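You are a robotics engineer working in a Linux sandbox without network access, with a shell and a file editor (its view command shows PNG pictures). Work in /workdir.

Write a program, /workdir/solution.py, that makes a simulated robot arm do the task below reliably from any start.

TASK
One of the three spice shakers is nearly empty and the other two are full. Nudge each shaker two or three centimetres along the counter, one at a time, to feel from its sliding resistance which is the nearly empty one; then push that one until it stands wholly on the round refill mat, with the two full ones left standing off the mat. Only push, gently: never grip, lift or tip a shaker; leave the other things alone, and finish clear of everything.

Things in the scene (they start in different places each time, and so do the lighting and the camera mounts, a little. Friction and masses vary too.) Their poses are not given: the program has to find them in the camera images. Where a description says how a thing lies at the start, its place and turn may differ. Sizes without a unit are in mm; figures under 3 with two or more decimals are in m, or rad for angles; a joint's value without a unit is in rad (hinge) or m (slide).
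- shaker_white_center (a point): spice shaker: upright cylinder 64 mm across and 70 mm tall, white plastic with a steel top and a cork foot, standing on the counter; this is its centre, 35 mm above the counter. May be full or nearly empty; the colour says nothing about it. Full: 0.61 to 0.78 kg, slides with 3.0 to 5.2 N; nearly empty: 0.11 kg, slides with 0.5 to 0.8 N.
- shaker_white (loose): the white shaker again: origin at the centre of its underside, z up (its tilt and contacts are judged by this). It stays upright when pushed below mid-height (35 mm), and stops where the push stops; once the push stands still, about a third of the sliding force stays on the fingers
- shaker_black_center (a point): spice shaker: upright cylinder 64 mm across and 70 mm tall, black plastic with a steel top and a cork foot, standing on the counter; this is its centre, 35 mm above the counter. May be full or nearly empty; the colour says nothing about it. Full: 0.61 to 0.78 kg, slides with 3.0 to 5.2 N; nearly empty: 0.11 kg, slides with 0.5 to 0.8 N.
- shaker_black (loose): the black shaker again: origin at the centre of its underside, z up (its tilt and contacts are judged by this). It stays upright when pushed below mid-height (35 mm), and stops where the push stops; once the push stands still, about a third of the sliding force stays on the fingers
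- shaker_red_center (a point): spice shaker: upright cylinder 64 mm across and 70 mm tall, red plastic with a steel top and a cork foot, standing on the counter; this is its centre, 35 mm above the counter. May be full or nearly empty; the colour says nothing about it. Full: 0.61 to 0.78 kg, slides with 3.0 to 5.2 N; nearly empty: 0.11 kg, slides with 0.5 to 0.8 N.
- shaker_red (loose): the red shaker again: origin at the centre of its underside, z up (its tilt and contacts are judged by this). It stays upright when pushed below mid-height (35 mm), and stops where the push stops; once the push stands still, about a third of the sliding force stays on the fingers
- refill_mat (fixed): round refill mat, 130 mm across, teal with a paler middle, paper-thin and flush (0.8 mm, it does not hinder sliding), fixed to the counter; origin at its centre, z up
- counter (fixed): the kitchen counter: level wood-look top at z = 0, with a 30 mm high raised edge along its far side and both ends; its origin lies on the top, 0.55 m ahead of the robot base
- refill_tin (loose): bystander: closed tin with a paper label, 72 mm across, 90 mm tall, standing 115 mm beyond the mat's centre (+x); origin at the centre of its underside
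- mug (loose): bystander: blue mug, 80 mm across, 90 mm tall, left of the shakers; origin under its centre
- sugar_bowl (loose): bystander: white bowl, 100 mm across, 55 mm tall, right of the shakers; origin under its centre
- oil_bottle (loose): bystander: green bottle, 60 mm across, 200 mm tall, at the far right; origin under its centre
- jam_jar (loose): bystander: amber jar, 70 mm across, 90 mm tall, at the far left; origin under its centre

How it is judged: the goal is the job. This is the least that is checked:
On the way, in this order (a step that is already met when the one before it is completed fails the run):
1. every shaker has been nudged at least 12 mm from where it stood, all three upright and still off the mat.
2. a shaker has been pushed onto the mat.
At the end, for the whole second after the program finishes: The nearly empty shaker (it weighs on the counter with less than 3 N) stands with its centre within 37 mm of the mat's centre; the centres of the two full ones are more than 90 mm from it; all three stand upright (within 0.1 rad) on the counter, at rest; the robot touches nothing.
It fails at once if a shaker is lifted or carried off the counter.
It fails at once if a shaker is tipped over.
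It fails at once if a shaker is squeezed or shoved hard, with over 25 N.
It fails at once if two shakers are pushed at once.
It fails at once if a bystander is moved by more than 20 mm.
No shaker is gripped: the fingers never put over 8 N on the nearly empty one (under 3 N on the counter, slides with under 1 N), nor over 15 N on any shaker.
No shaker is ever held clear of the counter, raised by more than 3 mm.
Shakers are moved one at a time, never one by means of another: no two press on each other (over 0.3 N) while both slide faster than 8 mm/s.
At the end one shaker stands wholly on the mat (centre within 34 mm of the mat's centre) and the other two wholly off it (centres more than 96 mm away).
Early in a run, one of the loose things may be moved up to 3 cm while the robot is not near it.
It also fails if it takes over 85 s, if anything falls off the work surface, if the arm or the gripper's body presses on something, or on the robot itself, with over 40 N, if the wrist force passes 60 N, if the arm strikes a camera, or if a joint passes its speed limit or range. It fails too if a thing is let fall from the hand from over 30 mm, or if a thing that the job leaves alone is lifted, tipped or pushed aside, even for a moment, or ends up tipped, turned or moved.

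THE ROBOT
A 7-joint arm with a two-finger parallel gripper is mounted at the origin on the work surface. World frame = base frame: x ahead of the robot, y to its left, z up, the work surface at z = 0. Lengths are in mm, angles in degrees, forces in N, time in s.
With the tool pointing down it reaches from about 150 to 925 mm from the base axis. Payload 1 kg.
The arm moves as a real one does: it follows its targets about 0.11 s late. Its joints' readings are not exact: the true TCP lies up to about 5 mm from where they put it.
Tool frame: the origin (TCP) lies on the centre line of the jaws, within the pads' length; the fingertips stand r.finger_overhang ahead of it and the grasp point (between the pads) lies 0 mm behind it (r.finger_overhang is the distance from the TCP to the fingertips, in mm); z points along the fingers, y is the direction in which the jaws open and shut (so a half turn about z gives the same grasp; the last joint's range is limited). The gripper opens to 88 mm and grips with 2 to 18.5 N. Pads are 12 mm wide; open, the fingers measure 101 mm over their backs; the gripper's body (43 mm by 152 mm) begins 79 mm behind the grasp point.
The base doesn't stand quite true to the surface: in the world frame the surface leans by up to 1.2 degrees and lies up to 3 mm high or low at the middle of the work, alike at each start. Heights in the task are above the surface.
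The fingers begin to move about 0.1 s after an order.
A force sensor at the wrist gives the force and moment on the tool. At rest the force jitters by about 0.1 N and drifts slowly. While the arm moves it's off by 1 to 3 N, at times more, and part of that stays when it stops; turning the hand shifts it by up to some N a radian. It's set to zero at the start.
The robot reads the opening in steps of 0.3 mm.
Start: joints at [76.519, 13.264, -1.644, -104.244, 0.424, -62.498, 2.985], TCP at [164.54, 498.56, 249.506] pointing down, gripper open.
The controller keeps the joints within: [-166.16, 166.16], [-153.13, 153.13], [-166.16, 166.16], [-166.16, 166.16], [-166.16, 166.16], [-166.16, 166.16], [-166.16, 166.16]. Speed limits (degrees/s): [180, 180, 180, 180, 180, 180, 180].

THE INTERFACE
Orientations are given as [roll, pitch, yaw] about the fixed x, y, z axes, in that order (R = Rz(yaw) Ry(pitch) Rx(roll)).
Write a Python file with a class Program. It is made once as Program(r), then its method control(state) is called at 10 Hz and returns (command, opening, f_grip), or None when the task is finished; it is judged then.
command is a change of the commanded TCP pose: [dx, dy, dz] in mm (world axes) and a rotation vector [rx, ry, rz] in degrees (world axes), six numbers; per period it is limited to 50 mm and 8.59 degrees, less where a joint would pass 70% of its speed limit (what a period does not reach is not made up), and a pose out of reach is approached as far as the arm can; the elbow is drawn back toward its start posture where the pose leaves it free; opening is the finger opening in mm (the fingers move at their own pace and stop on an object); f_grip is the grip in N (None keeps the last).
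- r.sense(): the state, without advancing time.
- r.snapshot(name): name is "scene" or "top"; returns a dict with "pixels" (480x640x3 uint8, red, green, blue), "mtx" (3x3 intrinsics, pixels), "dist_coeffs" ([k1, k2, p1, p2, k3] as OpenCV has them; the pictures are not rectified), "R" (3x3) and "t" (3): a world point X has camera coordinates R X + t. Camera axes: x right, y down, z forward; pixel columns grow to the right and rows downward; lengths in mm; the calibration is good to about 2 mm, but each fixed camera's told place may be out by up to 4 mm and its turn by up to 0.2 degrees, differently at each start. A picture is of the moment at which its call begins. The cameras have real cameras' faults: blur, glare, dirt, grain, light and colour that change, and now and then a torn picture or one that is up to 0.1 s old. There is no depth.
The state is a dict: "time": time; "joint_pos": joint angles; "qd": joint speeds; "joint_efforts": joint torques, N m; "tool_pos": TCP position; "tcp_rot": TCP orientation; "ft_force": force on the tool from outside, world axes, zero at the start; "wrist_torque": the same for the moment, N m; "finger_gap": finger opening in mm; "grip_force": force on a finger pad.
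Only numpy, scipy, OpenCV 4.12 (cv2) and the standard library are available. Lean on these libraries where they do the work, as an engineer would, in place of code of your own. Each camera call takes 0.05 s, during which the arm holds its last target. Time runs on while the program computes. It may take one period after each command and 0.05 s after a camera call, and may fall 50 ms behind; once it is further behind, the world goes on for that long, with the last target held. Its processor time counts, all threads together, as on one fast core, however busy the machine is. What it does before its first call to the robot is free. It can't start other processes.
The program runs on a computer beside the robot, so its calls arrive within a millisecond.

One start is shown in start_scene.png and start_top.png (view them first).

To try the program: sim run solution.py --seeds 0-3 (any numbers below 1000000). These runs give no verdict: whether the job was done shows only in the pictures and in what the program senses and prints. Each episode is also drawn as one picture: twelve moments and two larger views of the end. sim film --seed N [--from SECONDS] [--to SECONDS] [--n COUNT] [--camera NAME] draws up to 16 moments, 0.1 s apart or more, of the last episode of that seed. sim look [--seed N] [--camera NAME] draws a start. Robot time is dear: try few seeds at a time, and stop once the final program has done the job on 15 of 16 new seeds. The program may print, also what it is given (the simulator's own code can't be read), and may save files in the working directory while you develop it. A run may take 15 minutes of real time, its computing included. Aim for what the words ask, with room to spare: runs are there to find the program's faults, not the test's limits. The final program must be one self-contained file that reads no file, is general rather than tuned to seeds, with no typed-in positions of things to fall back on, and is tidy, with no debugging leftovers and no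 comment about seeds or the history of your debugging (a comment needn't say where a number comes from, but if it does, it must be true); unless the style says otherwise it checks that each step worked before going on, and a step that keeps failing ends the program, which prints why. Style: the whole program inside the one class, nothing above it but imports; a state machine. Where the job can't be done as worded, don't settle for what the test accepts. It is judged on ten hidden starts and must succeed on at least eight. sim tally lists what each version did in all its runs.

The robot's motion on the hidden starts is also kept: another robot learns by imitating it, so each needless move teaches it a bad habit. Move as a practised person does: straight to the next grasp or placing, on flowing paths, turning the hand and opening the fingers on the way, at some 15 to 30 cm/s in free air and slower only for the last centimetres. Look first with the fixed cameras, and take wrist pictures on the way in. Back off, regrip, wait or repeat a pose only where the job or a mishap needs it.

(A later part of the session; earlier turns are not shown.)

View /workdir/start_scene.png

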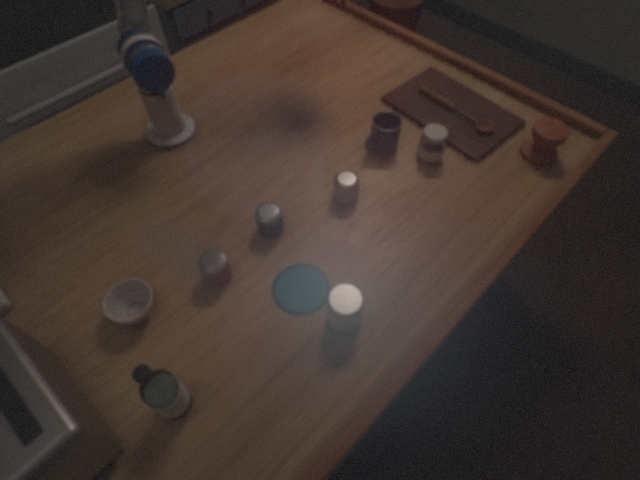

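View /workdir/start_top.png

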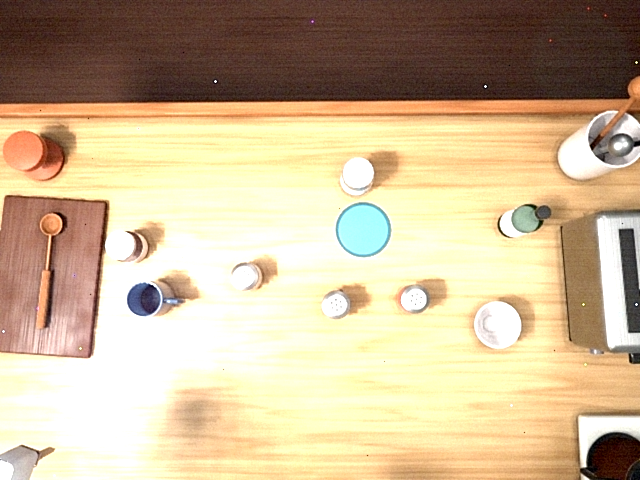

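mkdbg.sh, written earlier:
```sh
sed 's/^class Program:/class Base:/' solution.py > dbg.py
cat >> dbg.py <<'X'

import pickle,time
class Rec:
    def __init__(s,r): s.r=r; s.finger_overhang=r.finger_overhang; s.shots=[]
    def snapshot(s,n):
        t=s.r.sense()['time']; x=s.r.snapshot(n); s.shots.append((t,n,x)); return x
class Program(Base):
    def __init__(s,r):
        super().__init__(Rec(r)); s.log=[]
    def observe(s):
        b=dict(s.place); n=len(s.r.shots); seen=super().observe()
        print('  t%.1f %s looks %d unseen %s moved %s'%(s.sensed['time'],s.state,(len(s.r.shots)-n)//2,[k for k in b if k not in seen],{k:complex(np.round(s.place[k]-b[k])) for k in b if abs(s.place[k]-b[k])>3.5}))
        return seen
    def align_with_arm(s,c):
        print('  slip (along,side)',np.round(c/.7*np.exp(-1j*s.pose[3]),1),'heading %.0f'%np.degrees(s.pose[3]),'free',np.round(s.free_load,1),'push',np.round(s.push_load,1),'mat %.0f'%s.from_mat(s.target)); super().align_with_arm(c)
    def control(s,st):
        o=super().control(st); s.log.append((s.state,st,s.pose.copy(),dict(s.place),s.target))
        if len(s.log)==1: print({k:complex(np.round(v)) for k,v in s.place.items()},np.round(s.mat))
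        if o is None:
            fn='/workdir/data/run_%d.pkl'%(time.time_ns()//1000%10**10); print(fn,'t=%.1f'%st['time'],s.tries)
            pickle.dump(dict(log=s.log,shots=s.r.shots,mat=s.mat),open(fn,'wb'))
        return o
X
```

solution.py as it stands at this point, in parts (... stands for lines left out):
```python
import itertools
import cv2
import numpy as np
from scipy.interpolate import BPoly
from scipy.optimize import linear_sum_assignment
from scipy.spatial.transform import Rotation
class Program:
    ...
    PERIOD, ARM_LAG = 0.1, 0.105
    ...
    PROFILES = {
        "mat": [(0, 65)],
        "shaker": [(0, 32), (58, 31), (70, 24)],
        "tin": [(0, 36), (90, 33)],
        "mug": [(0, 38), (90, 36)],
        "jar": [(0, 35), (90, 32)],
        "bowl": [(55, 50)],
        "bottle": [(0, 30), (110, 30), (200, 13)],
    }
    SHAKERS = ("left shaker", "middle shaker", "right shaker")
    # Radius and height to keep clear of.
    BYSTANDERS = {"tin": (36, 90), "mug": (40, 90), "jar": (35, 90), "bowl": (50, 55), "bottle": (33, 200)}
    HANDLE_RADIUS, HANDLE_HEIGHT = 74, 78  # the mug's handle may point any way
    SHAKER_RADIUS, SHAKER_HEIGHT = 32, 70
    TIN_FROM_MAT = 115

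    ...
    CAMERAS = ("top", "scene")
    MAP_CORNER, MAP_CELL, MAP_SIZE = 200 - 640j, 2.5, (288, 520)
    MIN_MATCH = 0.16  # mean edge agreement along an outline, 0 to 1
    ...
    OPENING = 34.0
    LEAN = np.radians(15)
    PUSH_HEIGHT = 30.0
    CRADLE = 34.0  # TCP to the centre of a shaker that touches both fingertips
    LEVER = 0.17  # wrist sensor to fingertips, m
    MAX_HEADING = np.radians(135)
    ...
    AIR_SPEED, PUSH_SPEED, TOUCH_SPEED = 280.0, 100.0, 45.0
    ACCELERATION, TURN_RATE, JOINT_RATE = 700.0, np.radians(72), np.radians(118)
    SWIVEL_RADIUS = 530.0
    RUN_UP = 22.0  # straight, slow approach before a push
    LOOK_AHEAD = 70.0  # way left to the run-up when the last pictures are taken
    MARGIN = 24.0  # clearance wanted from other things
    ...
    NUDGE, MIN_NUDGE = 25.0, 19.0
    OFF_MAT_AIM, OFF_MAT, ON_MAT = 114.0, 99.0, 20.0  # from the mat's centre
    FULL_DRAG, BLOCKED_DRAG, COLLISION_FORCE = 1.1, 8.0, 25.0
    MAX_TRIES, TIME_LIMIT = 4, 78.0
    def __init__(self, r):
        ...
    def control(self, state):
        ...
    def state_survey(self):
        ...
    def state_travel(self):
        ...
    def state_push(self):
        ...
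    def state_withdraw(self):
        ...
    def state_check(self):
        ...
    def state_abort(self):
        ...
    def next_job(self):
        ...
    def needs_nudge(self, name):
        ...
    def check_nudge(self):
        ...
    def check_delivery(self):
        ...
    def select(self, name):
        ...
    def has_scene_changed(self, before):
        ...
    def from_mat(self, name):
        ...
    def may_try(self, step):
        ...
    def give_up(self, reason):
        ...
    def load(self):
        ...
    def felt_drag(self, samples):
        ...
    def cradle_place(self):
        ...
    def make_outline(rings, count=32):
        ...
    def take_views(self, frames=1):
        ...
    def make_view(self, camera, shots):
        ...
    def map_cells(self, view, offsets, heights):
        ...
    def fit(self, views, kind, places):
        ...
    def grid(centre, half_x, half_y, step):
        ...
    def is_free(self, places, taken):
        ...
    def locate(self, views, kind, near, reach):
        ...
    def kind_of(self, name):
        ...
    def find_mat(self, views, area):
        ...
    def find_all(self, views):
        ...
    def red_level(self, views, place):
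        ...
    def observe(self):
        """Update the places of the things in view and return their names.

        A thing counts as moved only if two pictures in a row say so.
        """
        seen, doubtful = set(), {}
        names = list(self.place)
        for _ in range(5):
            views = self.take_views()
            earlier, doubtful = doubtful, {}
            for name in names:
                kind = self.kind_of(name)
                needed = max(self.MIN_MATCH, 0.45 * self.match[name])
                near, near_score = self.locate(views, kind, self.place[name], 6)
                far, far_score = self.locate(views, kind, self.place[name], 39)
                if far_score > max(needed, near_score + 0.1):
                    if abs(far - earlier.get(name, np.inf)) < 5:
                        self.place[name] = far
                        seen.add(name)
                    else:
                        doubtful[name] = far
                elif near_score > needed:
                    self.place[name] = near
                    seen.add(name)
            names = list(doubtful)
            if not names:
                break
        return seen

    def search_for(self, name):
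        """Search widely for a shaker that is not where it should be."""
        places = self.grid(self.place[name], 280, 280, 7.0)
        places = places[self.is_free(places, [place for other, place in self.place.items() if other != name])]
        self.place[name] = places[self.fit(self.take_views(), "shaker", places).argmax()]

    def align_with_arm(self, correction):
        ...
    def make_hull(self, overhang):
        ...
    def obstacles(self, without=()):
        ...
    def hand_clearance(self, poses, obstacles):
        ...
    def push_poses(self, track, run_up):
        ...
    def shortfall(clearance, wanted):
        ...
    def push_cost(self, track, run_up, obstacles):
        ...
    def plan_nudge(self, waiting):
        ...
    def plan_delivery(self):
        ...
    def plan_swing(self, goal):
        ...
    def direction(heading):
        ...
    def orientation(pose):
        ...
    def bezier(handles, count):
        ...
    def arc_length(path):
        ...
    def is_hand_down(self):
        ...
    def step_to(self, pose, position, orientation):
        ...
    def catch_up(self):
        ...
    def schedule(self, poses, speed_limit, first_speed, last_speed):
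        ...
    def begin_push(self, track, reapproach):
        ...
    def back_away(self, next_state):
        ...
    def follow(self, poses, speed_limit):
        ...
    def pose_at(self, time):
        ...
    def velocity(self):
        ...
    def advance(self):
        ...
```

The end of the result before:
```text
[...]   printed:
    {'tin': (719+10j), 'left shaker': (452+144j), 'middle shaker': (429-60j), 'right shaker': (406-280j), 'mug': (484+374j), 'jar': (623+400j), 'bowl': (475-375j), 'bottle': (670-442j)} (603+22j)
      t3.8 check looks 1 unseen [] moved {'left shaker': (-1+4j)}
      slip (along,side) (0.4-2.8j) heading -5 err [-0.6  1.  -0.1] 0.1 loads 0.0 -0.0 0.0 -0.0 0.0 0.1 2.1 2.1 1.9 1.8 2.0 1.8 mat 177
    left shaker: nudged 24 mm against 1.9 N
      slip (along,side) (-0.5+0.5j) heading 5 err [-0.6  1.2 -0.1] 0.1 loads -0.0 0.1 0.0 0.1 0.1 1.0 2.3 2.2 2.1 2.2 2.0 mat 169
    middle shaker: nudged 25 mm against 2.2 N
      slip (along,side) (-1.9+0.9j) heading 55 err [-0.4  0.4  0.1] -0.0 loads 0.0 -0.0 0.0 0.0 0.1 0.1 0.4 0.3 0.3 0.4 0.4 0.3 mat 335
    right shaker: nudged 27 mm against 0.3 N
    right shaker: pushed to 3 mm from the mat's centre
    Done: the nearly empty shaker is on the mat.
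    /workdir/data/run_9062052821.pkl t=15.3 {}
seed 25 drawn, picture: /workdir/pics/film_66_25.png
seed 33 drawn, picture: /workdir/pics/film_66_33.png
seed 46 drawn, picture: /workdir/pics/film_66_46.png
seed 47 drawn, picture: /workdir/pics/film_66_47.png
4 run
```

```bash
cd /workdir; sed 's/^class Program(Base)/class Dbg(Base)/' dbg.py > base_dbg.txt
(cat base_dbg.txt; cat <<'E'
class Program(Dbg):
    def find_all(s,v):
        m=super().find_all(v)
        for k,d in (('left shaker',26+15j),('middle shaker',-10-28j),('mug',-20+20j)): s.place[k]+=d; s.first_place[k]+=d
        return m
E
) > inj1.py
(cat base_dbg.txt; cat <<'E'
class Program(Dbg):
    n=0;m=0
    def plan_nudge(s,w):
        t=super().plan_nudge(w); s.n+=1
        return t[0]+(t-t[0])*.4 if s.n==1 else t
    def plan_delivery(s):
        t,r=super().plan_delivery(); s.m+=1
        return (t[:24],r) if s.m==1 else (t,r)
    def begin_push(s,t,reapproach):
        super().begin_push(t,reapproach)
        if s.delivering: s.route['goal']=s.mat
E
) > inj2.py
sim run inj1.py --seeds 6,20; sim run inj2.py --seeds 7
```

```text
seed 6: ran (17.09 s, 0.19 s of it while the program computed)
  peaks (forces smoothed over 0.04 s; joint_speed as a share of its limit): {'wrist_N': 3.68, 'joint_speed': 0.46}
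  printed:
    {'tin': (808-25j), 'left shaker': (511+156j), 'middle shaker': (435-36j), 'right shaker': (436-253j), 'mug': (470+358j), 'jar': (631+390j), 'bowl': (446-378j), 'bottle': (588-444j)} (693-25j)
      t2.2 travel looks 2 unseen [] moved {'left shaker': (-25-15j), 'middle shaker': (10+28j), 'mug': (20-20j)}
      t4.1 check looks 1 unseen [] moved {'left shaker': (-1+4j)}
      slip (along,side) (1.4-3.8j) heading -15 err [-0.4  0.5 -0.1] 0.2 loads 0.0 0.0 -0.1 -0.1 0.0 2.3 2.1 2.1 1.8 2.1 1.9 mat 246
    left shaker: nudged 23 mm against 2.0 N
      slip (along,side) (-2.6+0.5j) heading -5 err [-0.3  1.5  0. ] 0.1 loads 0.0 0.0 -0.0 0.0 -0.0 -0.1 0.4 0.3 0.3 0.3 0.2 0.1 mat 222
    middle shaker: nudged 27 mm against 0.3 N
      slip (along,side) (-2.8+0.4j) heading -5 err [ 0.3  1.3 -0.1] 0.1 loads -0.0 0.0 0.0 0.1 0.0 2.2 2.2 2.0 1.9 1.9 1.8 1.7 mat 324
    right shaker: nudged 28 mm against 1.8 N
    middle shaker: pushed to 3 mm from the mat's centre
    Done: the nearly empty shaker is on the mat.
    /workdir/data/run_9123666426.pkl t=15.7 {'approach': 1}
seed 20: ran (18.47 s, 0.17 s of it while the program computed)
  peaks (forces smoothed over 0.04 s; joint_speed as a share of its limit): {'wrist_N': 3.95, 'joint_speed': 0.53}
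  printed:
    {'tin': (742+19j), 'left shaker': (472+204j), 'middle shaker': (503-73j), 'right shaker': (541-250j), 'mug': (433+408j), 'jar': (654+397j), 'bowl': (444-395j), 'bottle': (666-427j)} (628+17j)
      t2.1 travel looks 2 unseen [] moved {'left shaker': (-26-15j), 'middle shaker': (10+28j), 'mug': (20-21j)}
      slip (along,side) (-1.7-0.4j) heading -15 err [-0.2  0.  -0. ] 0.3 loads 0.1 -0.0 0.0 -0.0 -0.1 -0.0 0.2 0.2 0.4 0.3 0.3 0.2 mat 228
    left shaker: nudged 26 mm against 0.3 N
      slip (along,side) (-2.9+1.1j) heading -15 err [-0.3  1.8 -0.2] 0.2 loads -0.1 0.0 0.0 -0.1 0.0 1.9 2.4 2.0 2.0 2.1 1.9 1.8 mat 112
    middle shaker: nudged 27 mm against 2.0 N
      slip (along,side) (-1.2+0.4j) heading -5 err [-0.4  1.2 -0.1] 0.2 loads -0.1 0.0 0.0 0.1 -0.0 0.1 2.4 2.1 2.0 2.1 1.8 mat 275
    right shaker: nudged 26 mm against 2.1 N
      t17.1 check looks 1 unseen [] moved {'left shaker': (-3+4j)}
    left shaker: pushed to 5 mm from the mat's centre
    Done: the nearly empty shaker is on the mat.
    /workdir/data/run_9125731066.pkl t=17.1 {'approach': 1}
seed 6 drawn, picture: /workdir/pics/film_68_6.png
seed 20 drawn, picture: /workdir/pics/film_68_20.png
2 run
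seed 7: ran (26.52 s, 0.12 s of it while the program computed)
  peaks (forces smoothed over 0.04 s; joint_speed as a share of its limit): {'wrist_N': 3.32, 'joint_speed': 0.68}
  printed:
    {'tin': (788+80j), 'left shaker': (490+155j), 'middle shaker': (473-48j), 'right shaker': (517-225j), 'mug': (490+339j), 'jar': (599+379j), 'bowl': (482-370j), 'bottle': (649-380j)} (671+75j)
      t3.5 check looks 1 unseen [] moved {'left shaker': (3+2j)}
      slip (along,side) (-3.5-1.9j) heading -5 err [-0.7  0.7  0.1] 0.1 loads 0.0 -0.0 0.0 0.1 0.1 0.0 0.4 0.3 0.2 mat 187
      t4.1 check looks 1 unseen [] moved {'left shaker': 4j}
      slip (along,side) (-0.3-3j) heading -5 err [-0.5  0.7  0.1] 0.1 loads 0.0 -0.0 0.0 0.1 0.1 0.0 0.4 0.3 0.2 0.5 0.4 0.3 0.3 mat 178
    left shaker: nudged 24 mm against 0.4 N
      slip (along,side) (-0.3-0.7j) heading -5 err [-0.4  2.3 -0.1] 0.2 loads -0.0 0.0 0.0 0.1 0.1 0.3 2.1 2.1 2.0 1.9 1.8 mat 212
    middle shaker: nudged 25 mm against 2.0 N
      slip (along,side) (1.7+0j) heading -5 err [-0.6  1.4 -0.1] 0.1 loads 0.0 -0.1 0.0 0.0 -0.0 0.1 0.1 2.2 2.0 1.9 1.9 1.6 mat 328
    right shaker: nudged 23 mm against 1.9 N
      t15.0 check looks 2 unseen [] moved {'left shaker': (-7-34j), 'mug': (4+2j)}
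    left shaker: pushed to 35 mm from the mat's centre
      t19.7 check looks 1 unseen ['left shaker'] moved {}
    left shaker: pushed to 77 mm from the mat's centre
      t25.1 check looks 1 unseen [] moved {'left shaker': (-3+2j)}
    left shaker: pushed to 4 mm from the mat's centre
    Done: the nearly empty shaker is on the mat.
    /workdir/data/run_9182831905.pkl t=25.1 {'nudge left shaker': 1, 'deliver': 2, 'see left shaker': 1}
seed 7 drawn, picture: /workdir/pics/film_69_7.png
1 run
```

```bash
cd /workdir; cat > sc.py <<'E'
import pickle,numpy as np,glob,sys,cv2,os
from solution import Program
class R:
    finger_overhang=11.
    def __init__(s,sh): s.sh=sh; s.k=0
    def snapshot(s,n): s.k+=1; assert s.sh[s.k-1][1]==n; return s.sh[s.k-1][2]
for f in ['data/run_9182831905.pkl']+sorted(glob.glob('data/run_8[6]*.pkl')+glob.glob('data/run_90*.pkl')):
    d=pickle.load(open(f,'rb')); r=R(d['shots']); p=Program(r); p.find_all(p.take_views(3)); L=d['log']; out=[]
    off=L[0][3]['tin']-p.place['tin']
    while r.k<len(r.sh):
        t=r.sh[r.k][0]; v=p.take_views(); i=max(j for j,l in enumerate(L) if l[1]['time']<=t+.01); tg=L[i-1][4]; q=L[i][3][tg]
        a,sa=p.locate(v,'shaker',q,12)
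        G=p.grid(q,130,130,3.); G=G[p.is_free(G,[x for k,x in L[i][3].items() if k!=tg])&(abs(G-a)>15)]; S=p.fit(v,'shaker',G)
        out.append('%s%.2f/%.2f'%(L[i-1][0][0],sa/p.match[tg],S.max()/p.match[tg]))
    print(f[9:-4],' '.join(out))
E
python3 sc.py
```

View /workdir/pics/film_69_7.png

```text
9182831905 t0.88/0.39 c0.81/0.42 c0.72/0.41 t0.88/0.32 c0.77/0.30 t0.87/0.34 c0.77/0.44 t0.87/0.43 c0.49/0.83 c0.49/0.83 t0.49/0.83 c0.75/0.48 c0.74/0.47 c0.73/0.52 t0.84/0.51 c0.95/0.45
8608104728 t0.95/0.43 c0.84/0.34 t0.90/0.37 c0.89/0.34 t0.97/0.38 c0.89/0.45 c0.91/0.37
8610344996 t0.79/0.64 c0.75/0.49 t0.60/0.36 c0.69/0.47 t0.75/0.45 c0.62/0.46 c0.55/0.44
8647804230 t0.87/0.40 c0.74/0.44 t0.87/0.32 c0.79/0.29 t0.85/0.33 c0.76/0.44 t0.86/0.36 c0.96/0.44
8648172347 t0.96/0.41 c0.85/0.43 t0.97/0.32 c0.91/0.32 t0.96/0.37 c0.92/0.40 c0.99/0.45
8649867573 t0.96/0.43 c0.84/0.56 t0.98/0.32 c0.97/0.36 t0.98/0.29 c1.01/0.41 c0.97/0.53
8650445986 t0.91/0.32 c0.84/0.32 t0.84/0.38 c0.81/0.33 t0.86/0.31 c0.79/0.37 t0.85/0.36 c1.05/0.43
9062052821 t0.99/0.48 c0.79/0.37 t0.95/0.35 c0.84/0.28 t0.97/0.38 c0.89/0.33 c1.01/0.53
9062752128 t0.89/0.36 c0.79/0.46 t0.88/0.36 c0.77/0.37 t0.86/0.44 c0.72/0.39 t0.83/0.51 c0.91/0.47
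9062959249 t0.89/0.52 c0.89/0.46 t0.86/0.44 c0.75/0.42 t0.77/0.49 c0.78/0.48 c1.03/0.59
9067268297 t0.81/0.49 c0.72/0.67 t0.76/0.56 c0.66/0.72 t0.54/0.33 c0.65/0.49 t0.49/0.46 c0.80/0.88
```

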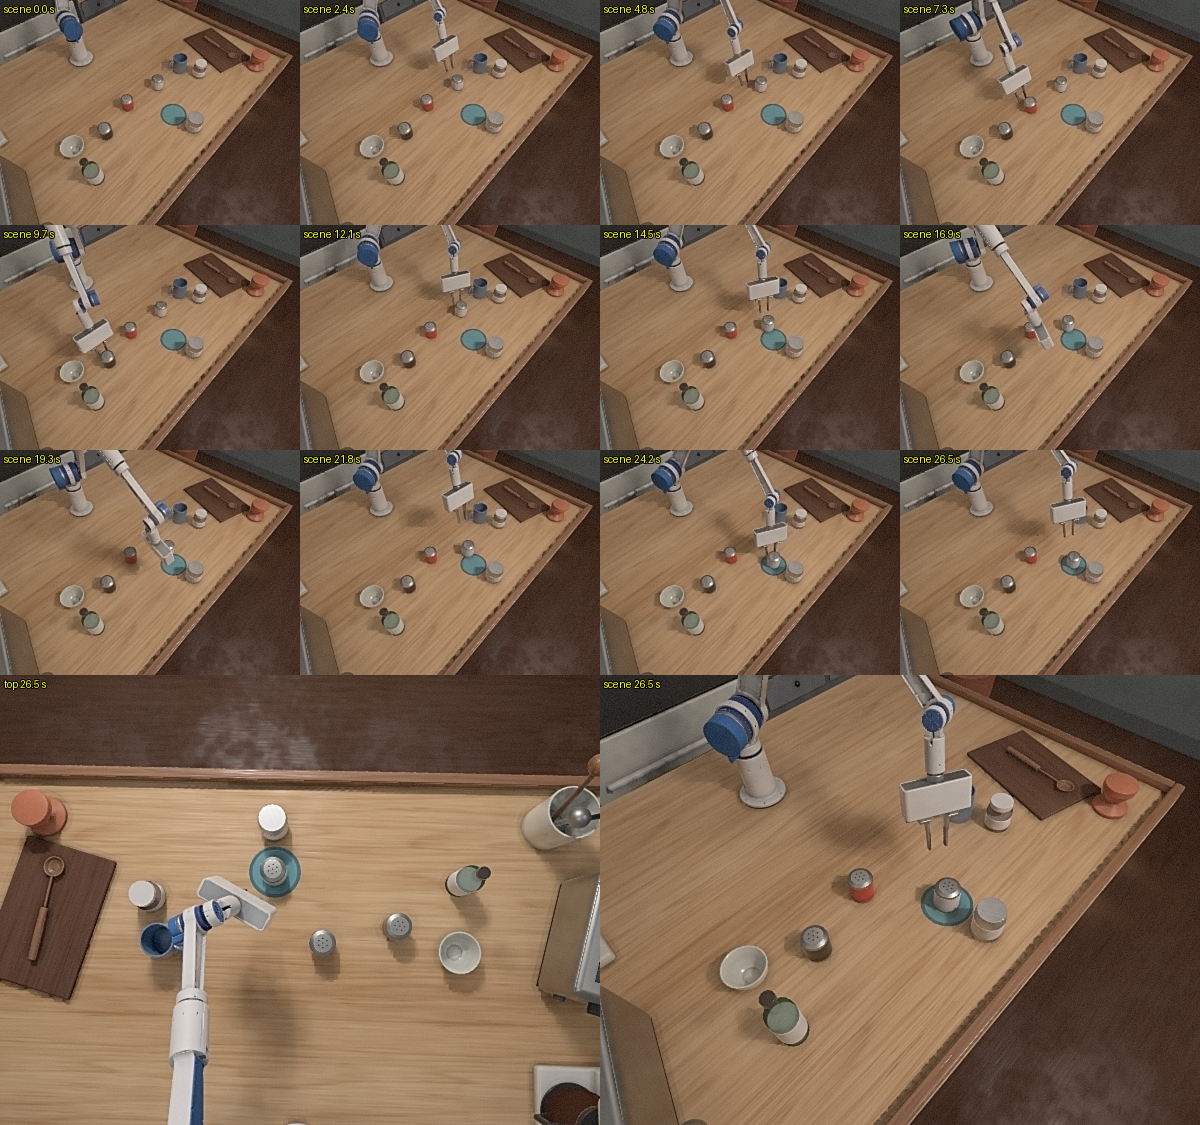

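```bash
cd /workdir; python3 - <<'E'
s=open('solution.py').read()
def rep(a,b):
    global s
    assert s.count(a)==1,a
    s=s.replace(a,b)
rep('''                needed = max(self.MIN_MATCH, 0.45 * self.match[name])
''','')
rep("if far_score > max(needed, near_score + 0.1):","if far_score > max(self.MATCH_MOVED * self.match[name], near_score + 0.1):")
rep("elif near_score > needed:","elif near_score > self.MATCH_STAYED * self.match[name]:")
rep('''0 to 1
''','''0 to 1
    MATCH_STAYED, MATCH_MOVED = 0.45, 0.6  # share of its first match that shows a thing is still there, or elsewhere
''')
rep('''        self.place[name] = places[self.fit(self.take_views(), "shaker", places).argmax()]
''','''        views = self.take_views()
        place, score = self.locate(views, "shaker", places[self.fit(views, "shaker", places).argmax()], 6)
        if score > self.MATCH_MOVED * self.match[name]:
            self.place[name] = place
''')
open('solution.py','w').write(s)
E
cat solution.py
```

```text
import itertools

import cv2
import numpy as np
from scipy.interpolate import BPoly
from scipy.optimize import linear_sum_assignment
from scipy.spatial.transform import Rotation


class Program:
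    """Nudge three shakers, feel which is nearly empty and push that one onto the mat.

    The half-open fingers lean into the push, so that only their tips touch, low
    down, and keep the round shaker centred ahead of them.

    States: survey, then travel -> push -> check for each nudge, then
    travel -> push -> withdraw -> check for the delivery, then done.
    A step that keeps failing leads through abort, which lifts the hand, to done.

    Places on the counter are complex numbers x + iy in mm. A hand pose is
    [x, y, z, heading, lean] in mm and rad; the heading is the direction of the push.
    """

    PERIOD, ARM_LAG = 0.1, 0.105

    # How things look: the rings (height, radius) that show as edges, from the bottom up.
    PROFILES = {
        "mat": [(0, 65)],
        "shaker": [(0, 32), (58, 31), (70, 24)],
        "tin": [(0, 36), (90, 33)],
        "mug": [(0, 38), (90, 36)],
        "jar": [(0, 35), (90, 32)],
        "bowl": [(55, 50)],
        "bottle": [(0, 30), (110, 30), (200, 13)],
    }
    SHAKERS = ("left shaker", "middle shaker", "right shaker")
    # Radius and height to keep clear of.
    BYSTANDERS = {"tin": (36, 90), "mug": (40, 90), "jar": (35, 90), "bowl": (50, 55), "bottle": (33, 200)}
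    HANDLE_RADIUS, HANDLE_HEIGHT = 74, 78  # the mug's handle may point any way
    SHAKER_RADIUS, SHAKER_HEIGHT = 32, 70
    TIN_FROM_MAT = 115

    # Pictures are resampled onto this map of the counter.
    CAMERAS = ("top", "scene")
    MAP_CORNER, MAP_CELL, MAP_SIZE = 200 - 640j, 2.5, (288, 520)
    MIN_MATCH = 0.16  # mean edge agreement along an outline, 0 to 1
    MATCH_STAYED, MATCH_MOVED = 0.45, 0.6  # share of its first match that shows a thing is still there, or elsewhere

    # Hand.
    OPENING = 34.0
    LEAN = np.radians(15)
    PUSH_HEIGHT = 30.0
    CRADLE = 34.0  # TCP to the centre of a shaker that touches both fingertips
    LEVER = 0.17  # wrist sensor to fingertips, m
    MAX_HEADING = np.radians(135)

    # Motion, in mm, rad and s.
    AIR_SPEED, PUSH_SPEED, TOUCH_SPEED = 280.0, 100.0, 45.0
    ACCELERATION, TURN_RATE, JOINT_RATE = 700.0, np.radians(72), np.radians(118)
    SWIVEL_RADIUS = 530.0
    RUN_UP = 22.0  # straight, slow approach before a push
    LOOK_AHEAD = 70.0  # way left to the run-up when the last pictures are taken
    MARGIN = 24.0  # clearance wanted from other things

    # The job, in mm, N and s.
    NUDGE, MIN_NUDGE = 25.0, 19.0
    OFF_MAT_AIM, OFF_MAT, ON_MAT = 114.0, 99.0, 20.0  # from the mat's centre
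    FULL_DRAG, BLOCKED_DRAG, COLLISION_FORCE = 1.1, 8.0, 25.0
    MAX_TRIES, TIME_LIMIT = 4, 78.0

    def __init__(self, r):
        cv2.setNumThreads(1)
        self.r = r
        self.state = "survey"
        self.sensed = None
        self.failure = None
        self.tries = {}

        self.lookup = {}  # camera -> pixel of each map cell
        self.shift = dict.fromkeys(self.CAMERAS, 0j)  # camera's place of a thing minus the arm's
        self.outlines = {kind: self.make_outline(rings) for kind, rings in self.PROFILES.items()}
        self.mat = None
        self.place = {}
        self.match = {}  # how well each thing's outline fitted when it was in full view
        self.first_place = {}
        self.drag = {}  # sliding resistance of each shaker that has been nudged

        self.hull = self.make_hull(r.finger_overhang)
        self.pose = None  # commanded
        self.history = []  # (time, *pose): the course of the commanded pose
        self.route = None
        self.clock = 0.0
        self.target = None  # the shaker being worked on
        self.delivering = False
        self.cradled = False
        self.nudge_from = None
        self.loads = []  # from the start of the run-up on

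    def control(self, state):
        self.sensed = state
        if self.pose is None:
            self.pose = np.array([*state["tool_pos"], np.radians(state["tcp_rot"][2]), 0.0])
        before, now = self.pose, state["time"]
        earlier = self.history[-1][1:] if self.history else before
        self.history = self.history[-6:] + [(now - self.PERIOD + 1e-3, *earlier), (now, *before)]
        if self.state not in ("survey", "abort"):
            if np.linalg.norm(state["ft_force"]) > self.COLLISION_FORCE:
                self.give_up("the hand ran into something")
            elif now > self.TIME_LIMIT:
                self.give_up("out of time")
        getattr(self, "state_" + self.state)()
        if self.state == "done":
            print("Stopped: " + self.failure if self.failure else "Done: the nearly empty shaker is on the mat.")
            return None
        return self.step_to(self.pose, before[:3], self.orientation(before)) + self.catch_up(), self.OPENING, None

    # ------------------------------------------------------------------ states

    def state_survey(self):
        """Find everything while the arm is still out of the way."""
        missing = self.find_all(self.take_views(frames=3))
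        if missing is None:
            self.next_job()
        elif not self.may_try("survey"):
            self.give_up("could not find the " + missing)

    def state_travel(self):
        """Swing to the run-up, checking on the way in that nothing has been moved."""
        if self.clock >= self.route["look"]:
            self.route["look"] = np.inf
            before = dict(self.place)
            self.observe()
            if self.has_scene_changed(before):
                self.next_job()
                # What has just been moved may not have come to rest yet.
                if self.state == "travel":
                    self.route["look"] = self.route["run_up"] - self.PERIOD if self.may_try("approach") else np.inf
                return
        self.advance()
        if self.clock >= self.route["run_up"]:
            self.state = "push"

    def state_push(self):
        """Push, recording the load first in free air and then with the shaker sliding."""
        self.loads.append(self.load())
        if self.felt_drag(samples=1) > self.BLOCKED_DRAG:
            self.give_up("the shaker is blocked")
        elif self.advance():
            self.place[self.target] = self.route["goal"]
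            if self.delivering:
                self.back_away("withdraw")
            else:
                self.state = "check"

    def state_withdraw(self):
        if self.advance():
            self.state = "check"

    def state_check(self):
        """See where the push has left the shaker, and go on accordingly."""
        if self.target not in self.observe():
            if not self.may_try("see " + self.target):
                self.give_up("lost sight of the " + self.target)
            elif self.is_hand_down():
                self.back_away("withdraw")
            else:
                self.search_for(self.target)
            return
        slip = self.cradle_place() - self.place[self.target]
        self.cradled = self.is_hand_down() and abs(slip) < 12
        if self.cradled:
            self.align_with_arm(0.7 * slip)
        if self.delivering:
            self.check_delivery()
        else:
            self.check_nudge()

    def state_abort(self):
        if self.advance():
            self.state = "done"

    # --------------------------------------------------------------- decisions

    def next_job(self):
        """Start the next nudge or, once all three have been felt, the delivery."""
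        waiting = [name for name in self.SHAKERS if self.needs_nudge(name)]
        if waiting:
            self.delivering = False
            self.select(waiting[0])
            self.nudge_from = self.place[self.target]
            self.begin_push(self.plan_nudge(waiting), reapproach=True)
            return
        lightest, second = sorted(self.drag, key=self.drag.get)[:2]
        if self.drag[second] > max(2 * self.drag[lightest], self.FULL_DRAG):
            self.delivering = True
            self.select(lightest)
            self.begin_push(*self.plan_delivery())
        elif self.may_try("compare"):
            del self.drag[lightest], self.drag[second]
            self.next_job()
        else:
            self.give_up("no shaker feels clearly lighter than the others")

    def needs_nudge(self, name):
        if self.delivering and name == self.target:
            return False
        return name not in self.drag or self.from_mat(name) < self.OFF_MAT

    def check_nudge(self):
        name = self.target
        moved = abs(self.place[name] - self.nudge_from)
        if moved >= self.MIN_NUDGE and self.from_mat(name) >= self.OFF_MAT + 3:
            self.drag[name] = self.felt_drag(samples=4)
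            print(f"{name}: nudged {moved:.0f} mm against {self.drag[name]:.1f} N")
            self.next_job()
        elif not self.may_try("nudge " + name):
            self.give_up("could not nudge the " + name + " and leave it off the mat")
        elif self.cradled and moved < self.MIN_NUDGE:
            onward = np.linspace(0, self.NUDGE - moved, 12) * np.exp(1j * self.pose[3])
            self.begin_push(self.cradle_place() + onward, reapproach=False)
        else:
            self.next_job()

    def check_delivery(self):
        miss = self.from_mat(self.target)
        print(f"{self.target}: pushed to {miss:.0f} mm from the mat's centre")
        if miss <= self.ON_MAT and not any(self.needs_nudge(name) for name in self.SHAKERS):
            self.state = "done"
        elif self.may_try("deliver"):
            self.next_job()
        else:
            self.give_up("could not get the nearly empty shaker, and it alone, onto the mat")

    def select(self, name):
        self.cradled = self.cradled and name == self.target
        self.target = name

    def has_scene_changed(self, before):
        return any(abs(self.place[name] - was) > (5 if name == self.target else 10) for name, was in before.items())

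    def from_mat(self, name):
        return abs(self.place[name] - self.mat)

    def may_try(self, step):
        """Count a failure of this step; True while it is worth another try."""
        self.tries[step] = self.tries.get(step, 0) + 1
        return self.tries[step] < self.MAX_TRIES

    def give_up(self, reason):
        self.failure = reason
        if self.is_hand_down():
            self.back_away("abort")
        else:
            self.state = "done"

    # ------------------------------------------------------------------- touch

    def load(self):
        """Force against the push, from the wrist moment: it is steadier than the force reading."""
        mx, my, _ = self.sensed["wrist_torque"]
        return (my * np.cos(self.pose[3]) - mx * np.sin(self.pose[3])) / self.LEVER

    def felt_drag(self, samples):
        """The latest load above that of the run-up, which takes out the sensor's offset."""
        return np.median(self.loads[-samples:]) - np.median(self.loads[:3])

    def cradle_place(self):
        """Centre of a shaker that touches both fingertips now."""
        return complex(*self.sensed["tool_pos"][:2]) + self.CRADLE * np.exp(1j * self.pose[3])

    # ------------------------------------------------------------------ vision

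    @staticmethod
    def make_outline(rings, count=32):
        """Edge points of a round thing: height, radius and normal (1 points away from the camera)."""
        normals = np.exp(2j * np.pi * (np.arange(count) + 0.5) / count)
        points = [(*rings[min(1, len(rings) - 1)], n) for n in normals]
        if len(rings) > 1:
            (foot, radius), (shoulder, _) = rings[:2]
            points += [(foot, radius, n) for n in normals if n.real < 0]
            points += [(z, radius, n) for z in np.linspace(foot, shoulder, 7)[1:-1] for n in (1j, -1j)]
        for ring in rings[2:]:
            points += [(*ring, n) for n in normals[::2]]
        height, radius, normal = zip(*points)
        return np.float32(height), np.float32(radius), np.complex64(normal)

    def take_views(self, frames=1):
        shots = [[self.r.snapshot(camera) for camera in self.CAMERAS] for _ in range(frames)]
        return [self.make_view(camera, own) for camera, own in zip(self.CAMERAS, zip(*shots))]

    def make_view(self, camera, shots):
        """Map a camera's pictures onto the counter and find their edges, whatever the exposure."""
        shot = shots[0]
        if camera not in self.lookup:
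            # Projecting a coarse grid is enough: the lookup is smooth.
            x, y = np.meshgrid(*(np.arange(1.5, size, 4) * self.MAP_CELL for size in self.MAP_SIZE))
            ground = np.dstack([x + self.MAP_CORNER.real, y + self.MAP_CORNER.imag, 0 * x])
            pixels, _ = cv2.projectPoints(ground.reshape(-1, 3), cv2.Rodrigues(shot["R"])[0], shot["t"],
                                          shot["mtx"], shot["dist_coeffs"])
            self.lookup[camera] = cv2.resize(np.float32(pixels).reshape(*x.shape, 2), self.MAP_SIZE)
        maps = [cv2.remap(np.float32(s["pixels"]), self.lookup[camera], None, cv2.INTER_LINEAR,
                          borderMode=cv2.BORDER_REPLICATE) for s in shots]
        image = cv2.GaussianBlur(np.median(maps, axis=0) if len(maps) > 1 else maps[0], (0, 0), 1.2)
        level = np.log(image + 0.25 * np.median(image[::4, ::4]) + 1)
        # Brightness, red against blue, and green against both.
        colour = cv2.transform(level, np.float32([[1 / 3, 1 / 3, 1 / 3], [1, 0, -1], [-0.5, 1, -0.5]]))
        gx, gy = cv2.Sobel(colour, -1, 1, 0, scale=1 / 8), cv2.Sobel(colour, -1, 0, 1, scale=1 / 8)
        energy = gx * gx + gy * gy
        weight = 1 / (np.median(energy[::4, ::4], axis=(0, 1)) + np.float32([4e-5, 1e-5, 1e-5]))
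        # Edge direction as a doubled angle; its length nears 1 where the edge stands out of the noise.
        edges = np.dstack([(gx * gx - gy * gy) @ weight, (2 * gx * gy) @ weight]) / (energy @ weight + 40)[..., None]
        eye = -shot["R"].T @ shot["t"]
        return {"camera": camera, "edges": cv2.GaussianBlur(edges, (0, 0), 0.7), "red": level[..., 0],
                "foot": complex(*eye[:2]), "height": float(eye[2])}

    def map_cells(self, view, offsets, heights):
        """Map cells that show points at these offsets from the camera's foot and these heights."""
        ground = offsets * (view["height"] / (view["height"] - heights)) + (view["foot"] - self.MAP_CORNER)
        cells = np.complex64(ground / self.MAP_CELL)
        return cells.view(np.float32).reshape(*cells.shape, 2)

    def fit(self, views, kind, places):
        """How well the edges agree with a thing's outline at each of the places."""
        height, radius, normal = self.outlines[kind]
        total = 0
        for view in views:
            offset = np.complex64(places + self.shift[view["camera"]] - view["foot"])[:, None]
            outward = np.exp(1j * np.angle(offset)) * normal
< truncated lines 329-430 >
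...                  self.place[name] = near
                    seen.add(name)
            names = list(doubtful)
            if not names:
                break
        return seen

    def search_for(self, name):
        """Search widely for a shaker that is not where it should be."""
        places = self.grid(self.place[name], 280, 280, 7.0)
        places = places[self.is_free(places, [place for other, place in self.place.items() if other != name])]
        views = self.take_views()
        place, score = self.locate(views, "shaker", places[self.fit(views, "shaker", places).argmax()], 6)
        if score > self.MATCH_MOVED * self.match[name]:
            self.place[name] = place

    def align_with_arm(self, correction):
        """Shift all that the cameras report toward where the fingers have found it."""
        self.mat += correction
        self.nudge_from += correction
        for table in (self.place, self.first_place):
            for name in table:
                table[name] += correction
        for camera in self.shift:
            self.shift[camera] -= correction

    # ---------------------------------------------------------------- planning

    def make_hull(self, overhang):
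        """Spheres that bound the hand: ahead of the TCP, to its side, up the tool, and radius."""
        finger = self.OPENING / 2 + 3
        hull = [(0, side, up, 7) for side in (-finger, finger) for up in (5 - overhang, 20, 50)]
        hull += [(ahead, side, 79, 0) for ahead in (-22, 22) for side in np.linspace(-76, 76, 5)]
        hull += [(ahead, side, 150, 0) for ahead in (-22, 22) for side in (-76, 0, 76)]
        return np.float32(hull).T

    def obstacles(self, without=()):
        """Upright cylinders to keep clear of: centres, radii and heights."""
        rows = [(self.place[name], radius, height) for name, (radius, height) in self.BYSTANDERS.items()]
        rows.append((self.place["mug"], self.HANDLE_RADIUS, self.HANDLE_HEIGHT))
        rows += [(self.place[n], self.SHAKER_RADIUS, self.SHAKER_HEIGHT) for n in self.SHAKERS if n not in without]
        centres, radii, heights = zip(*rows)
        return np.complex64(centres), np.float32(radii), np.float32(heights)

    def hand_clearance(self, poses, obstacles):
        """Distance from the hand to the nearest obstacle, for each pose."""
        centres, radii, heights = obstacles
        ahead, side, up, size = self.hull
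        x, y, z, heading, lean = np.moveaxis(np.float32(poses), -1, 0)[..., None]
        places = x + 1j * y + np.exp(1j * heading) * (ahead * np.cos(lean) - up * np.sin(lean) + 1j * side)
        levels = z + ahead * np.sin(lean) + up * np.cos(lean)
        gaps = np.maximum(abs(places[..., None] - centres) - radii, levels[..., None] - heights)
        return (gaps - size[:, None]).min(axis=(-1, -2))

    def push_poses(self, track, run_up):
        """Hand poses that drive a shaker along a track, after a straight run-up of the given length."""
        heading = np.unwrap(np.angle(np.gradient(track, edge_order=2)))
        if run_up:
            lead = np.linspace(-run_up, 0, 6, endpoint=False)
            track = np.r_[track[0] + lead * np.exp(1j * heading[0]), track]
            heading = np.r_[np.full(len(lead), heading[0]), heading]
        tcp = track - self.CRADLE * np.exp(1j * heading)
        return np.column_stack(np.broadcast_arrays(tcp.real, tcp.imag, self.PUSH_HEIGHT, heading, self.LEAN))

    @staticmethod
    def shortfall(clearance, wanted):
        """Cost, in mm of detour, of having less room than wanted."""
        lack = np.maximum(wanted - clearance, 0)
        return lack ** 2 * (0.5 + lack / 10)

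    def push_cost(self, track, run_up, obstacles):
        """Cost of the tight spots that the hand and the shaker pass on a push."""
        centres, radii, _ = obstacles
        poses = self.push_poses(track, run_up + 10 if run_up else 0)
        if abs(poses[:, 3]).max() > self.MAX_HEADING + 1e-3:
            return np.inf
        room = (abs(track[:, None] - centres) - radii).min(axis=1) - self.SHAKER_RADIUS
        wanted = np.minimum(self.MARGIN, room[0] + 0.3 * abs(track - track[0]))
        hand_room = self.hand_clearance(poses[::2], obstacles).min()
        return self.shortfall(room, wanted).max() + self.shortfall(hand_room, self.MARGIN)

    def plan_nudge(self, waiting):
        """Track for the next nudge.

        The directions of all the nudges still to come are chosen together, so that every shaker
        stays off the mat and any that may be the empty one keeps a free lane to it.
        """
        headings = np.linspace(-self.MAX_HEADING, self.MAX_HEADING, 28)
        steps = self.NUDGE * np.exp(1j * headings)
        along = np.linspace(0, 1, 15)
        light = [name for name, drag in self.drag.items() if drag < self.FULL_DRAG]
        suspects = light or waiting
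        ends, total = {name: np.array(self.place[name]) for name in self.SHAKERS}, 0
        for axis, name in enumerate(waiting):
            start, obstacles = self.place[name], self.obstacles(without=[name])
            end = start + steps
            cost = np.array([self.push_cost(start + step * along[::2], self.RUN_UP, obstacles) for step in steps])
            cost += 3 * self.shortfall(abs(end - self.mat), self.OFF_MAT_AIM)
            cost += 3 * self.shortfall(abs(end - self.first_place[name]), self.NUDGE - 3)
            # If the last one must be the empty one, its nudge can lead straight on to the mat.
            best_heading = np.angle(self.mat - start) if suspects == waiting == [name] else 0.0
            cost += 40 * abs(headings - best_heading)
            shape = [-1 if k == axis else 1 for k in range(len(waiting))]
            ends[name], total = end.reshape(shape), total + cost.reshape(shape)
        for name, other in itertools.permutations(self.SHAKERS, 2):
            room = abs(ends[name] - ends[other]) - 2 * self.SHAKER_RADIUS
            total = total + self.shortfall(room, self.MARGIN)
            if name in suspects:
                lane = ends[name][..., None] * (1 - along) + self.mat * along
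                room = abs(lane - ends[other][..., None]).min(axis=-1) - 2 * self.SHAKER_RADIUS
                total = total + 0.15 * self.shortfall(room, self.MARGIN)
        choice = np.unravel_index(total.argmin(), total.shape)[0]
        return self.place[self.target] + steps[choice] * along

    def plan_delivery(self):
        """Track onto the mat, curved if need be, and whether the hand must first go round for it."""
        start = self.place[self.target]
        distance, bearing = abs(self.mat - start), np.angle(self.mat - start)
        obstacles = self.obstacles(without=[self.target])
        openings = [(start, bearing + veer, True) for veer in np.radians(np.arange(-75, 76, 15))]
        if self.cradled and abs(self.pose[3] - bearing) < min(distance / 120, 1.2):
            openings.append((self.cradle_place(), self.pose[3], False))
        options = []
        for (first, heading, reapproach), veer in itertools.product(openings, np.radians([-60, -30, -15, 0, 15, 30, 60])):
            handles = [first, first + 0.35 * distance * np.exp(1j * heading),
                       self.mat - 0.35 * distance * np.exp(1j * (bearing + veer)), self.mat]
            track = self.bezier(np.array(handles), 40)
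            turning = abs(np.diff(np.unwrap(np.angle(np.diff(track))))).sum()
            cost = abs(np.diff(track)).sum() + 30 * turning + 150 * reapproach
            cost += self.push_cost(track, self.RUN_UP * reapproach, obstacles)
            options.append((cost, track, reapproach))
        return min(options, key=lambda option: option[0])[1:]

    def plan_swing(self, goal):
        """Quickest smooth path with room to spare from the present pose to the start of a run-up."""
        start, obstacles = self.pose, self.obstacles()
        speed = np.linalg.norm(self.velocity())
        if speed > 0:
            out, reaches, margin = self.velocity() / speed, (10, 25, 55), self.MARGIN + 6
        elif self.is_hand_down():
            out, reaches, margin = -self.direction(start[3]), (25, 55, 95), self.MARGIN + 6
        else:
            out, reaches, margin = np.zeros(3), (25, 55, 95), self.MARGIN + 30
        options = []
        # Round arcs first; squarer ones only if all of those are tight.
        for squareness in (1, 3):
            for depart, arrive, lift in itertools.product(reaches, reaches, (0, 50, 110, 170)):
                away, behind = start[:3] + depart * out, goal[:3] - arrive * self.direction(goal[3])
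                apex = self.PUSH_HEIGHT + lift
                corners = np.repeat([[*away[:2], max(away[2], apex)], [*behind[:2], apex]], squareness, axis=0)
                path = self.bezier(np.array([start[:3], away, *corners, behind, goal[:3]]), 80)
                way = self.arc_length(path)
                share = np.clip((way / way[-1] - 0.04) / 0.88, 0, 1)[:, None]
                share = 0.5 * share + 0.5 * share ** 2 * (3 - 2 * share)
                poses = np.hstack([path, start[3:] + share * (goal[3:] - start[3:])])
                wanted = np.minimum(margin, np.minimum(0.5 * way, 15 + 0.3 * (way[-1] - way)))
                tightness = self.shortfall(self.hand_clearance(poses[::2], obstacles), wanted[::2]).max()
                duration = self.schedule(poses, self.AIR_SPEED, speed, self.TOUCH_SPEED)[-1]
                options.append((0.5 * way[-1] + 100 * duration + 2 * tightness, tightness, poses))
            _, tightness, poses = min(options, key=lambda option: option[0])
            if tightness < 50:
                break
        return poses

    # ------------------------------------------------------------------ motion

    @staticmethod
    def direction(heading):
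        return np.array([np.cos(heading), np.sin(heading), 0.0])

    @staticmethod
    def orientation(pose):
        return Rotation.from_euler("xyz", [np.pi, -pose[4], pose[3]])

    @staticmethod
    def bezier(handles, count):
        return BPoly(handles[:, None], [0, 1])(np.linspace(0, 1, count))

    @staticmethod
    def arc_length(path):
        return np.r_[0, np.cumsum(np.linalg.norm(np.diff(path[:, :3], axis=0), axis=1))]

    def is_hand_down(self):
        return self.pose[2] < self.SHAKER_HEIGHT

    def step_to(self, pose, position, orientation):
        """Command that leads from a position and orientation to a pose."""
        return np.r_[pose[:3] - position, (self.orientation(pose) * orientation.inv()).as_rotvec(degrees=True)]

    def catch_up(self):
        """Extra command that makes up, bit by bit, for motion that the controller has clipped."""
        times, *columns = np.transpose(self.history)
        due = np.array([np.interp(self.sensed["time"] - self.ARM_LAG, times, column) for column in columns])
        orientation = Rotation.from_euler("xyz", self.sensed["tcp_rot"], degrees=True)
        error = self.step_to(due, self.sensed["tool_pos"], orientation)
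        tolerance = np.repeat([1.5, 0.5], 3)
        return 0.25 * (error - np.clip(error, -tolerance, tolerance))

    def schedule(self, poses, speed_limit, first_speed, last_speed):
        """Time of arrival at each pose within the limits on speed, turning and acceleration."""
        way = self.arc_length(poses)
        tangent = np.gradient(poses, way, axis=0)
        curvature = np.linalg.norm(np.gradient(tangent[:, :3], way, axis=0), axis=1)
        # Close in, the elbow swivels and the base turns faster than the hand's bearing.
        # The wrist has to undo that as well as turn the hand.
        swivel = np.maximum(1, self.SWIVEL_RADIUS / np.hypot(poses[:, 0], poses[:, 1])) ** 3
        base_turn = swivel * np.gradient(np.arctan2(poses[:, 1], poses[:, 0]), way)
        joint_turn = np.maximum(abs(base_turn), abs(tangent[:, 3] - base_turn))
        slowness = np.maximum(np.linalg.norm(tangent[:, 3:], axis=1) / self.TURN_RATE, joint_turn / self.JOINT_RATE)
        limit = np.minimum(speed_limit, 1 / (slowness + 1e-9))
        squared = np.minimum(limit ** 2, self.ACCELERATION / (curvature + 1e-9))
        squared[0], squared[-1] = first_speed ** 2, last_speed ** 2
        gain = 2 * self.ACCELERATION * way
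        speeding_up = gain + np.minimum.accumulate(squared - gain)
        slowing_down = np.minimum.accumulate((squared + gain)[::-1])[::-1] - gain
        speed = np.sqrt(np.maximum(np.minimum(speeding_up, slowing_down), 0))
        return np.r_[0, np.cumsum(2 * np.diff(way) / (speed[1:] + speed[:-1]))]

    def begin_push(self, track, reapproach):
        """Start one flowing move: the swing and the run-up, if wanted, and the push along the track."""
        poses = self.push_poses(track, self.RUN_UP * reapproach)
        way = self.arc_length(poses)
        gentle = (way < (self.RUN_UP + 12) * reapproach) | (way > way[-1] - 15) | (not self.delivering)
        limits = np.where(gentle, self.TOUCH_SPEED, self.PUSH_SPEED)
        if reapproach:
            swing = self.plan_swing(poses[0])[:-1]
            self.follow(np.vstack([swing, poses]), np.r_[np.full(len(swing), self.AIR_SPEED), limits])
            way, times = self.arc_length(self.route["poses"]), self.route["times"]
            self.route["run_up"] = times[len(swing)]
            self.route["look"] = np.interp(way[len(swing)] - self.LOOK_AHEAD, way, times)
            self.state, self.loads, self.cradled = "travel", [], False
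        else:
            poses += np.linspace(1, 0, len(poses))[:, None] * (self.pose - poses[0])
            self.follow(poses, limits)
            self.state = "push"
        self.route["goal"] = track[-1]
        self.advance()

    def back_away(self, next_state):
        """Withdraw from the shaker, backward and up."""
        back, up = -self.direction(self.pose[3]), np.array([0.0, 0.0, 1.0])
        handles = self.pose[:3] + np.array([0 * up, 22 * back, 25 * back + 50 * up, 50 * back + 100 * up])
        path = self.bezier(handles, 40)
        self.follow(np.hstack([path, np.tile(self.pose[3:], (len(path), 1))]), self.AIR_SPEED)
        self.state, self.cradled = next_state, False
        self.advance()

    def follow(self, poses, speed_limit):
        times = self.schedule(poses, speed_limit, np.linalg.norm(self.velocity()), 0.0)
        self.route, self.clock = {"poses": poses, "times": times}, 0.0

    def pose_at(self, time):
        return np.array([np.interp(time, self.route["times"], column) for column in self.route["poses"].T])

    def velocity(self):
        """Commanded velocity of the TCP."""
        if self.route is None:
            return np.zeros(3)
        return (self.pose_at(self.clock + 0.01) - self.pose_at(self.clock))[:3] / 0.01

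    def advance(self):
        """Move one period along the route. True once its end was commanded a period ago."""
        arrived = self.clock >= self.route["times"][-1]
        self.clock += self.PERIOD
        self.pose = self.pose_at(self.clock)
        return arrived
```

```bash
cd /workdir; python3 - <<'E'
s=open('solution.py').read()
def rep(a,b):
    global s
    assert s.count(a)==1,a
    s=s.replace(a,b)
rep('''        if self.state not in ("survey", "abort"):
            if np.linalg.norm(state["ft_force"]) > self.COLLISION_FORCE:
                self.give_up("the hand ran into something")
            elif now > self.TIME_LIMIT:
                self.give_up("out of time")
        getattr(self, "state_" + self.state)()
''','''        if self.failure is None and np.linalg.norm(state["ft_force"]) > self.COLLISION_FORCE:
            self.give_up("the hand ran into something")
        elif self.failure is None and now > self.TIME_LIMIT:
            self.give_up("out of time")
        else:
            getattr(self, "state_" + self.state)()
''')
rep('''            self.delivering = True
            self.select(lightest)
            self.begin_push(*self.plan_delivery())
''','''            self.empty = lightest
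            self.select(lightest)
            if self.from_mat(lightest) > self.ON_MAT:
                self.begin_push(*self.plan_delivery())
            else:
                self.back_away("withdraw")
''')
rep('''        if self.delivering and name == self.target:
            return False
        return name not in self.drag or self.from_mat(name) < self.OFF_MAT
''','''        return name != self.empty and (name not in self.drag or self.from_mat(name) < self.OFF_MAT)
''')
rep("            self.delivering = False\n            self.select","            self.select")
rep("        self.delivering = False\n","        self.empty = None  # the nearly empty shaker, once all have been felt\n")
rep('''    def needs_nudge(self''','''    @property
    def delivering(self):
        return self.target == self.empty

    def needs_nudge(self''')
rep('''            del self.drag[lightest], self.drag[second]
''','''            del self.drag[lightest], self.drag[second]
            self.empty = None
''')
rep('''    MATCH_STAYED, MATCH_MOVED = 0.45, 0.6  # share of its first match that shows a thing is still there, or elsewhere
''','''    # Share of a thing's first match that shows it to be where expected, or elsewhere.
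    MATCH_STAYED, MATCH_MOVED = 0.45, 0.6
''')
rep('''                elif near_score > self.MATCH_STAYED * self.match[name]:
''','''                # Even a faint match will do if it is the best around and lies where expected.
                elif near_score > (self.MIN_MATCH if abs(far - near) < 3 else self.MATCH_STAYED * self.match[name]):
''')
rep('''        for (first, heading, reapproach), veer in itertools.product(openings, np.radians([-60, -30, -15, 0, 15, 30, 60])):
''','''        last_veers = np.radians([-60, -30, -15, 0, 15, 30, 60])
        for (first, heading, reapproach), veer in itertools.product(openings, last_veers):
''')
rep('''        seen, doubtful''','''        seen, doubtful''')
open('solution.py','w').write(s)
E
awk 'length>120' solution.py; sed -n '/def observe/,/return seen/p' solution.py
OMP_NUM_THREADS=1 OPENBLAS_NUM_THREADS=1 python3 mock.py 2>&1 | grep -v -i pool | tail -9
sh mkdbg.sh; (sed 's/^class Program(Base)/class Dbg(Base)/' dbg.py; sed -n '/^class Program(Dbg)/,$p' inj2.py) > inj3.py; sim run inj3.py --seeds 7
```

```text
    def observe(self):
        """Update the places of the things in view and return their names.

        A thing counts as moved only if two pictures in a row say so.
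        """
        seen, doubtful = set(), {}
        names = list(self.place)
        for _ in range(5):
            views = self.take_views()
            earlier, doubtful = doubtful, {}
            for name in names:
                kind = self.kind_of(name)
                near, near_score = self.locate(views, kind, self.place[name], 6)
                far, far_score = self.locate(views, kind, self.place[name], 39)
                if far_score > max(self.MATCH_MOVED * self.match[name], near_score + 0.1):
                    if abs(far - earlier.get(name, np.inf)) < 5:
                        self.place[name] = far
                        seen.add(name)
                    else:
                        doubtful[name] = far
                # Even a faint match will do if it is the best around and lies where expected.
                elif near_score > (self.MIN_MATCH if abs(far - near) < 3 else self.MATCH_STAYED * self.match[name]):
                    self.place[name] = near
                    seen.add(name)
            names = list(doubtful)
            if not names:
                break
        return seen
{'seed': 221, 't': 13.6, 'fail': None, 'tries': {'approach': 1}, 'hand': 12, 'hw': ('push', 'left shaker', 3.2, 5), 'shk': 6, 'off': 215, 'a': 1819, 'r': np.float64(7.2), 'h': 72}
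{'seed': 309, 't': 21.3, 'fail': None, 'tries': {'approach': 1}, 'hand': 12, 'hw': ('travel', 'left shaker', 3.8, 5), 'shk': 22, 'off': 140, 'a': 2930, 'r': np.float64(7.2), 'h': 125}
t [11.2 12.1 12.8 14.5 16.9 21.4]
hand [ 2. 11. 12. 19. 27. 33.]
shk [ 6. 14. 22. 43. 47. 47.]
off [107.  113.  116.  180.5 249.1 324. ]
a [ 906.   906.   906.   908.  1492.5 2930. ]
r [3.7 4.9 5.7 7.1 7.2 7.3]
h [ 72.   72.   72.   72.  115.1 135. ]
seed 7: ran (20.42 s, 0.12 s of it while the program computed)
  peaks (forces smoothed over 0.04 s; joint_speed as a share of its limit): {'wrist_N': 3.32, 'joint_speed': 0.5}
  printed:
    {'tin': (788+80j), 'left shaker': (490+155j), 'middle shaker': (473-48j), 'right shaker': (517-225j), 'mug': (490+339j), 'jar': (599+379j), 'bowl': (482-370j), 'bottle': (649-380j)} (671+75j)
      t3.5 check looks 1 unseen [] moved {'left shaker': (3+2j)}
      slip (along,side) (-3.5-1.9j) heading -5 err [-0.7  0.7  0.1] 0.1 loads 0.0 -0.0 0.0 0.1 0.1 0.0 0.4 0.3 0.2 mat 187
      t4.1 check looks 1 unseen [] moved {'left shaker': 4j}
      slip (along,side) (-0.3-3j) heading -5 err [-0.5  0.7  0.1] 0.1 loads 0.0 -0.0 0.0 0.1 0.1 0.0 0.4 0.3 0.2 0.5 0.4 0.3 0.3 mat 178
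    left shaker: nudged 24 mm against 0.4 N
      slip (along,side) (-0.3-0.7j) heading -5 err [-0.4  2.3 -0.1] 0.2 loads -0.0 0.0 0.0 0.1 0.1 0.3 2.1 2.1 2.0 1.9 1.8 mat 212
    middle shaker: nudged 25 mm against 2.0 N
      slip (along,side) (1.7+0j) heading -5 err [-0.6  1.4 -0.1] 0.1 loads 0.0 -0.1 0.0 0.0 -0.0 0.1 0.1 2.2 2.0 1.9 1.9 1.6 mat 328
    right shaker: nudged 23 mm against 1.9 N
      t15.0 check looks 1 unseen ['left shaker'] moved {'mug': (4+2j)}
    left shaker: pushed to 77 mm from the mat's centre
    left shaker: pushed to 3 mm from the mat's centre
    Done: the nearly empty shaker is on the mat.
    /workdir/data/run_9327443650.pkl t=19.0 {'nudge left shaker': 1, 'see left shaker': 1, 'deliver': 1}
seed 7 drawn, picture: /workdir/pics/film_70_7.png
1 run
```

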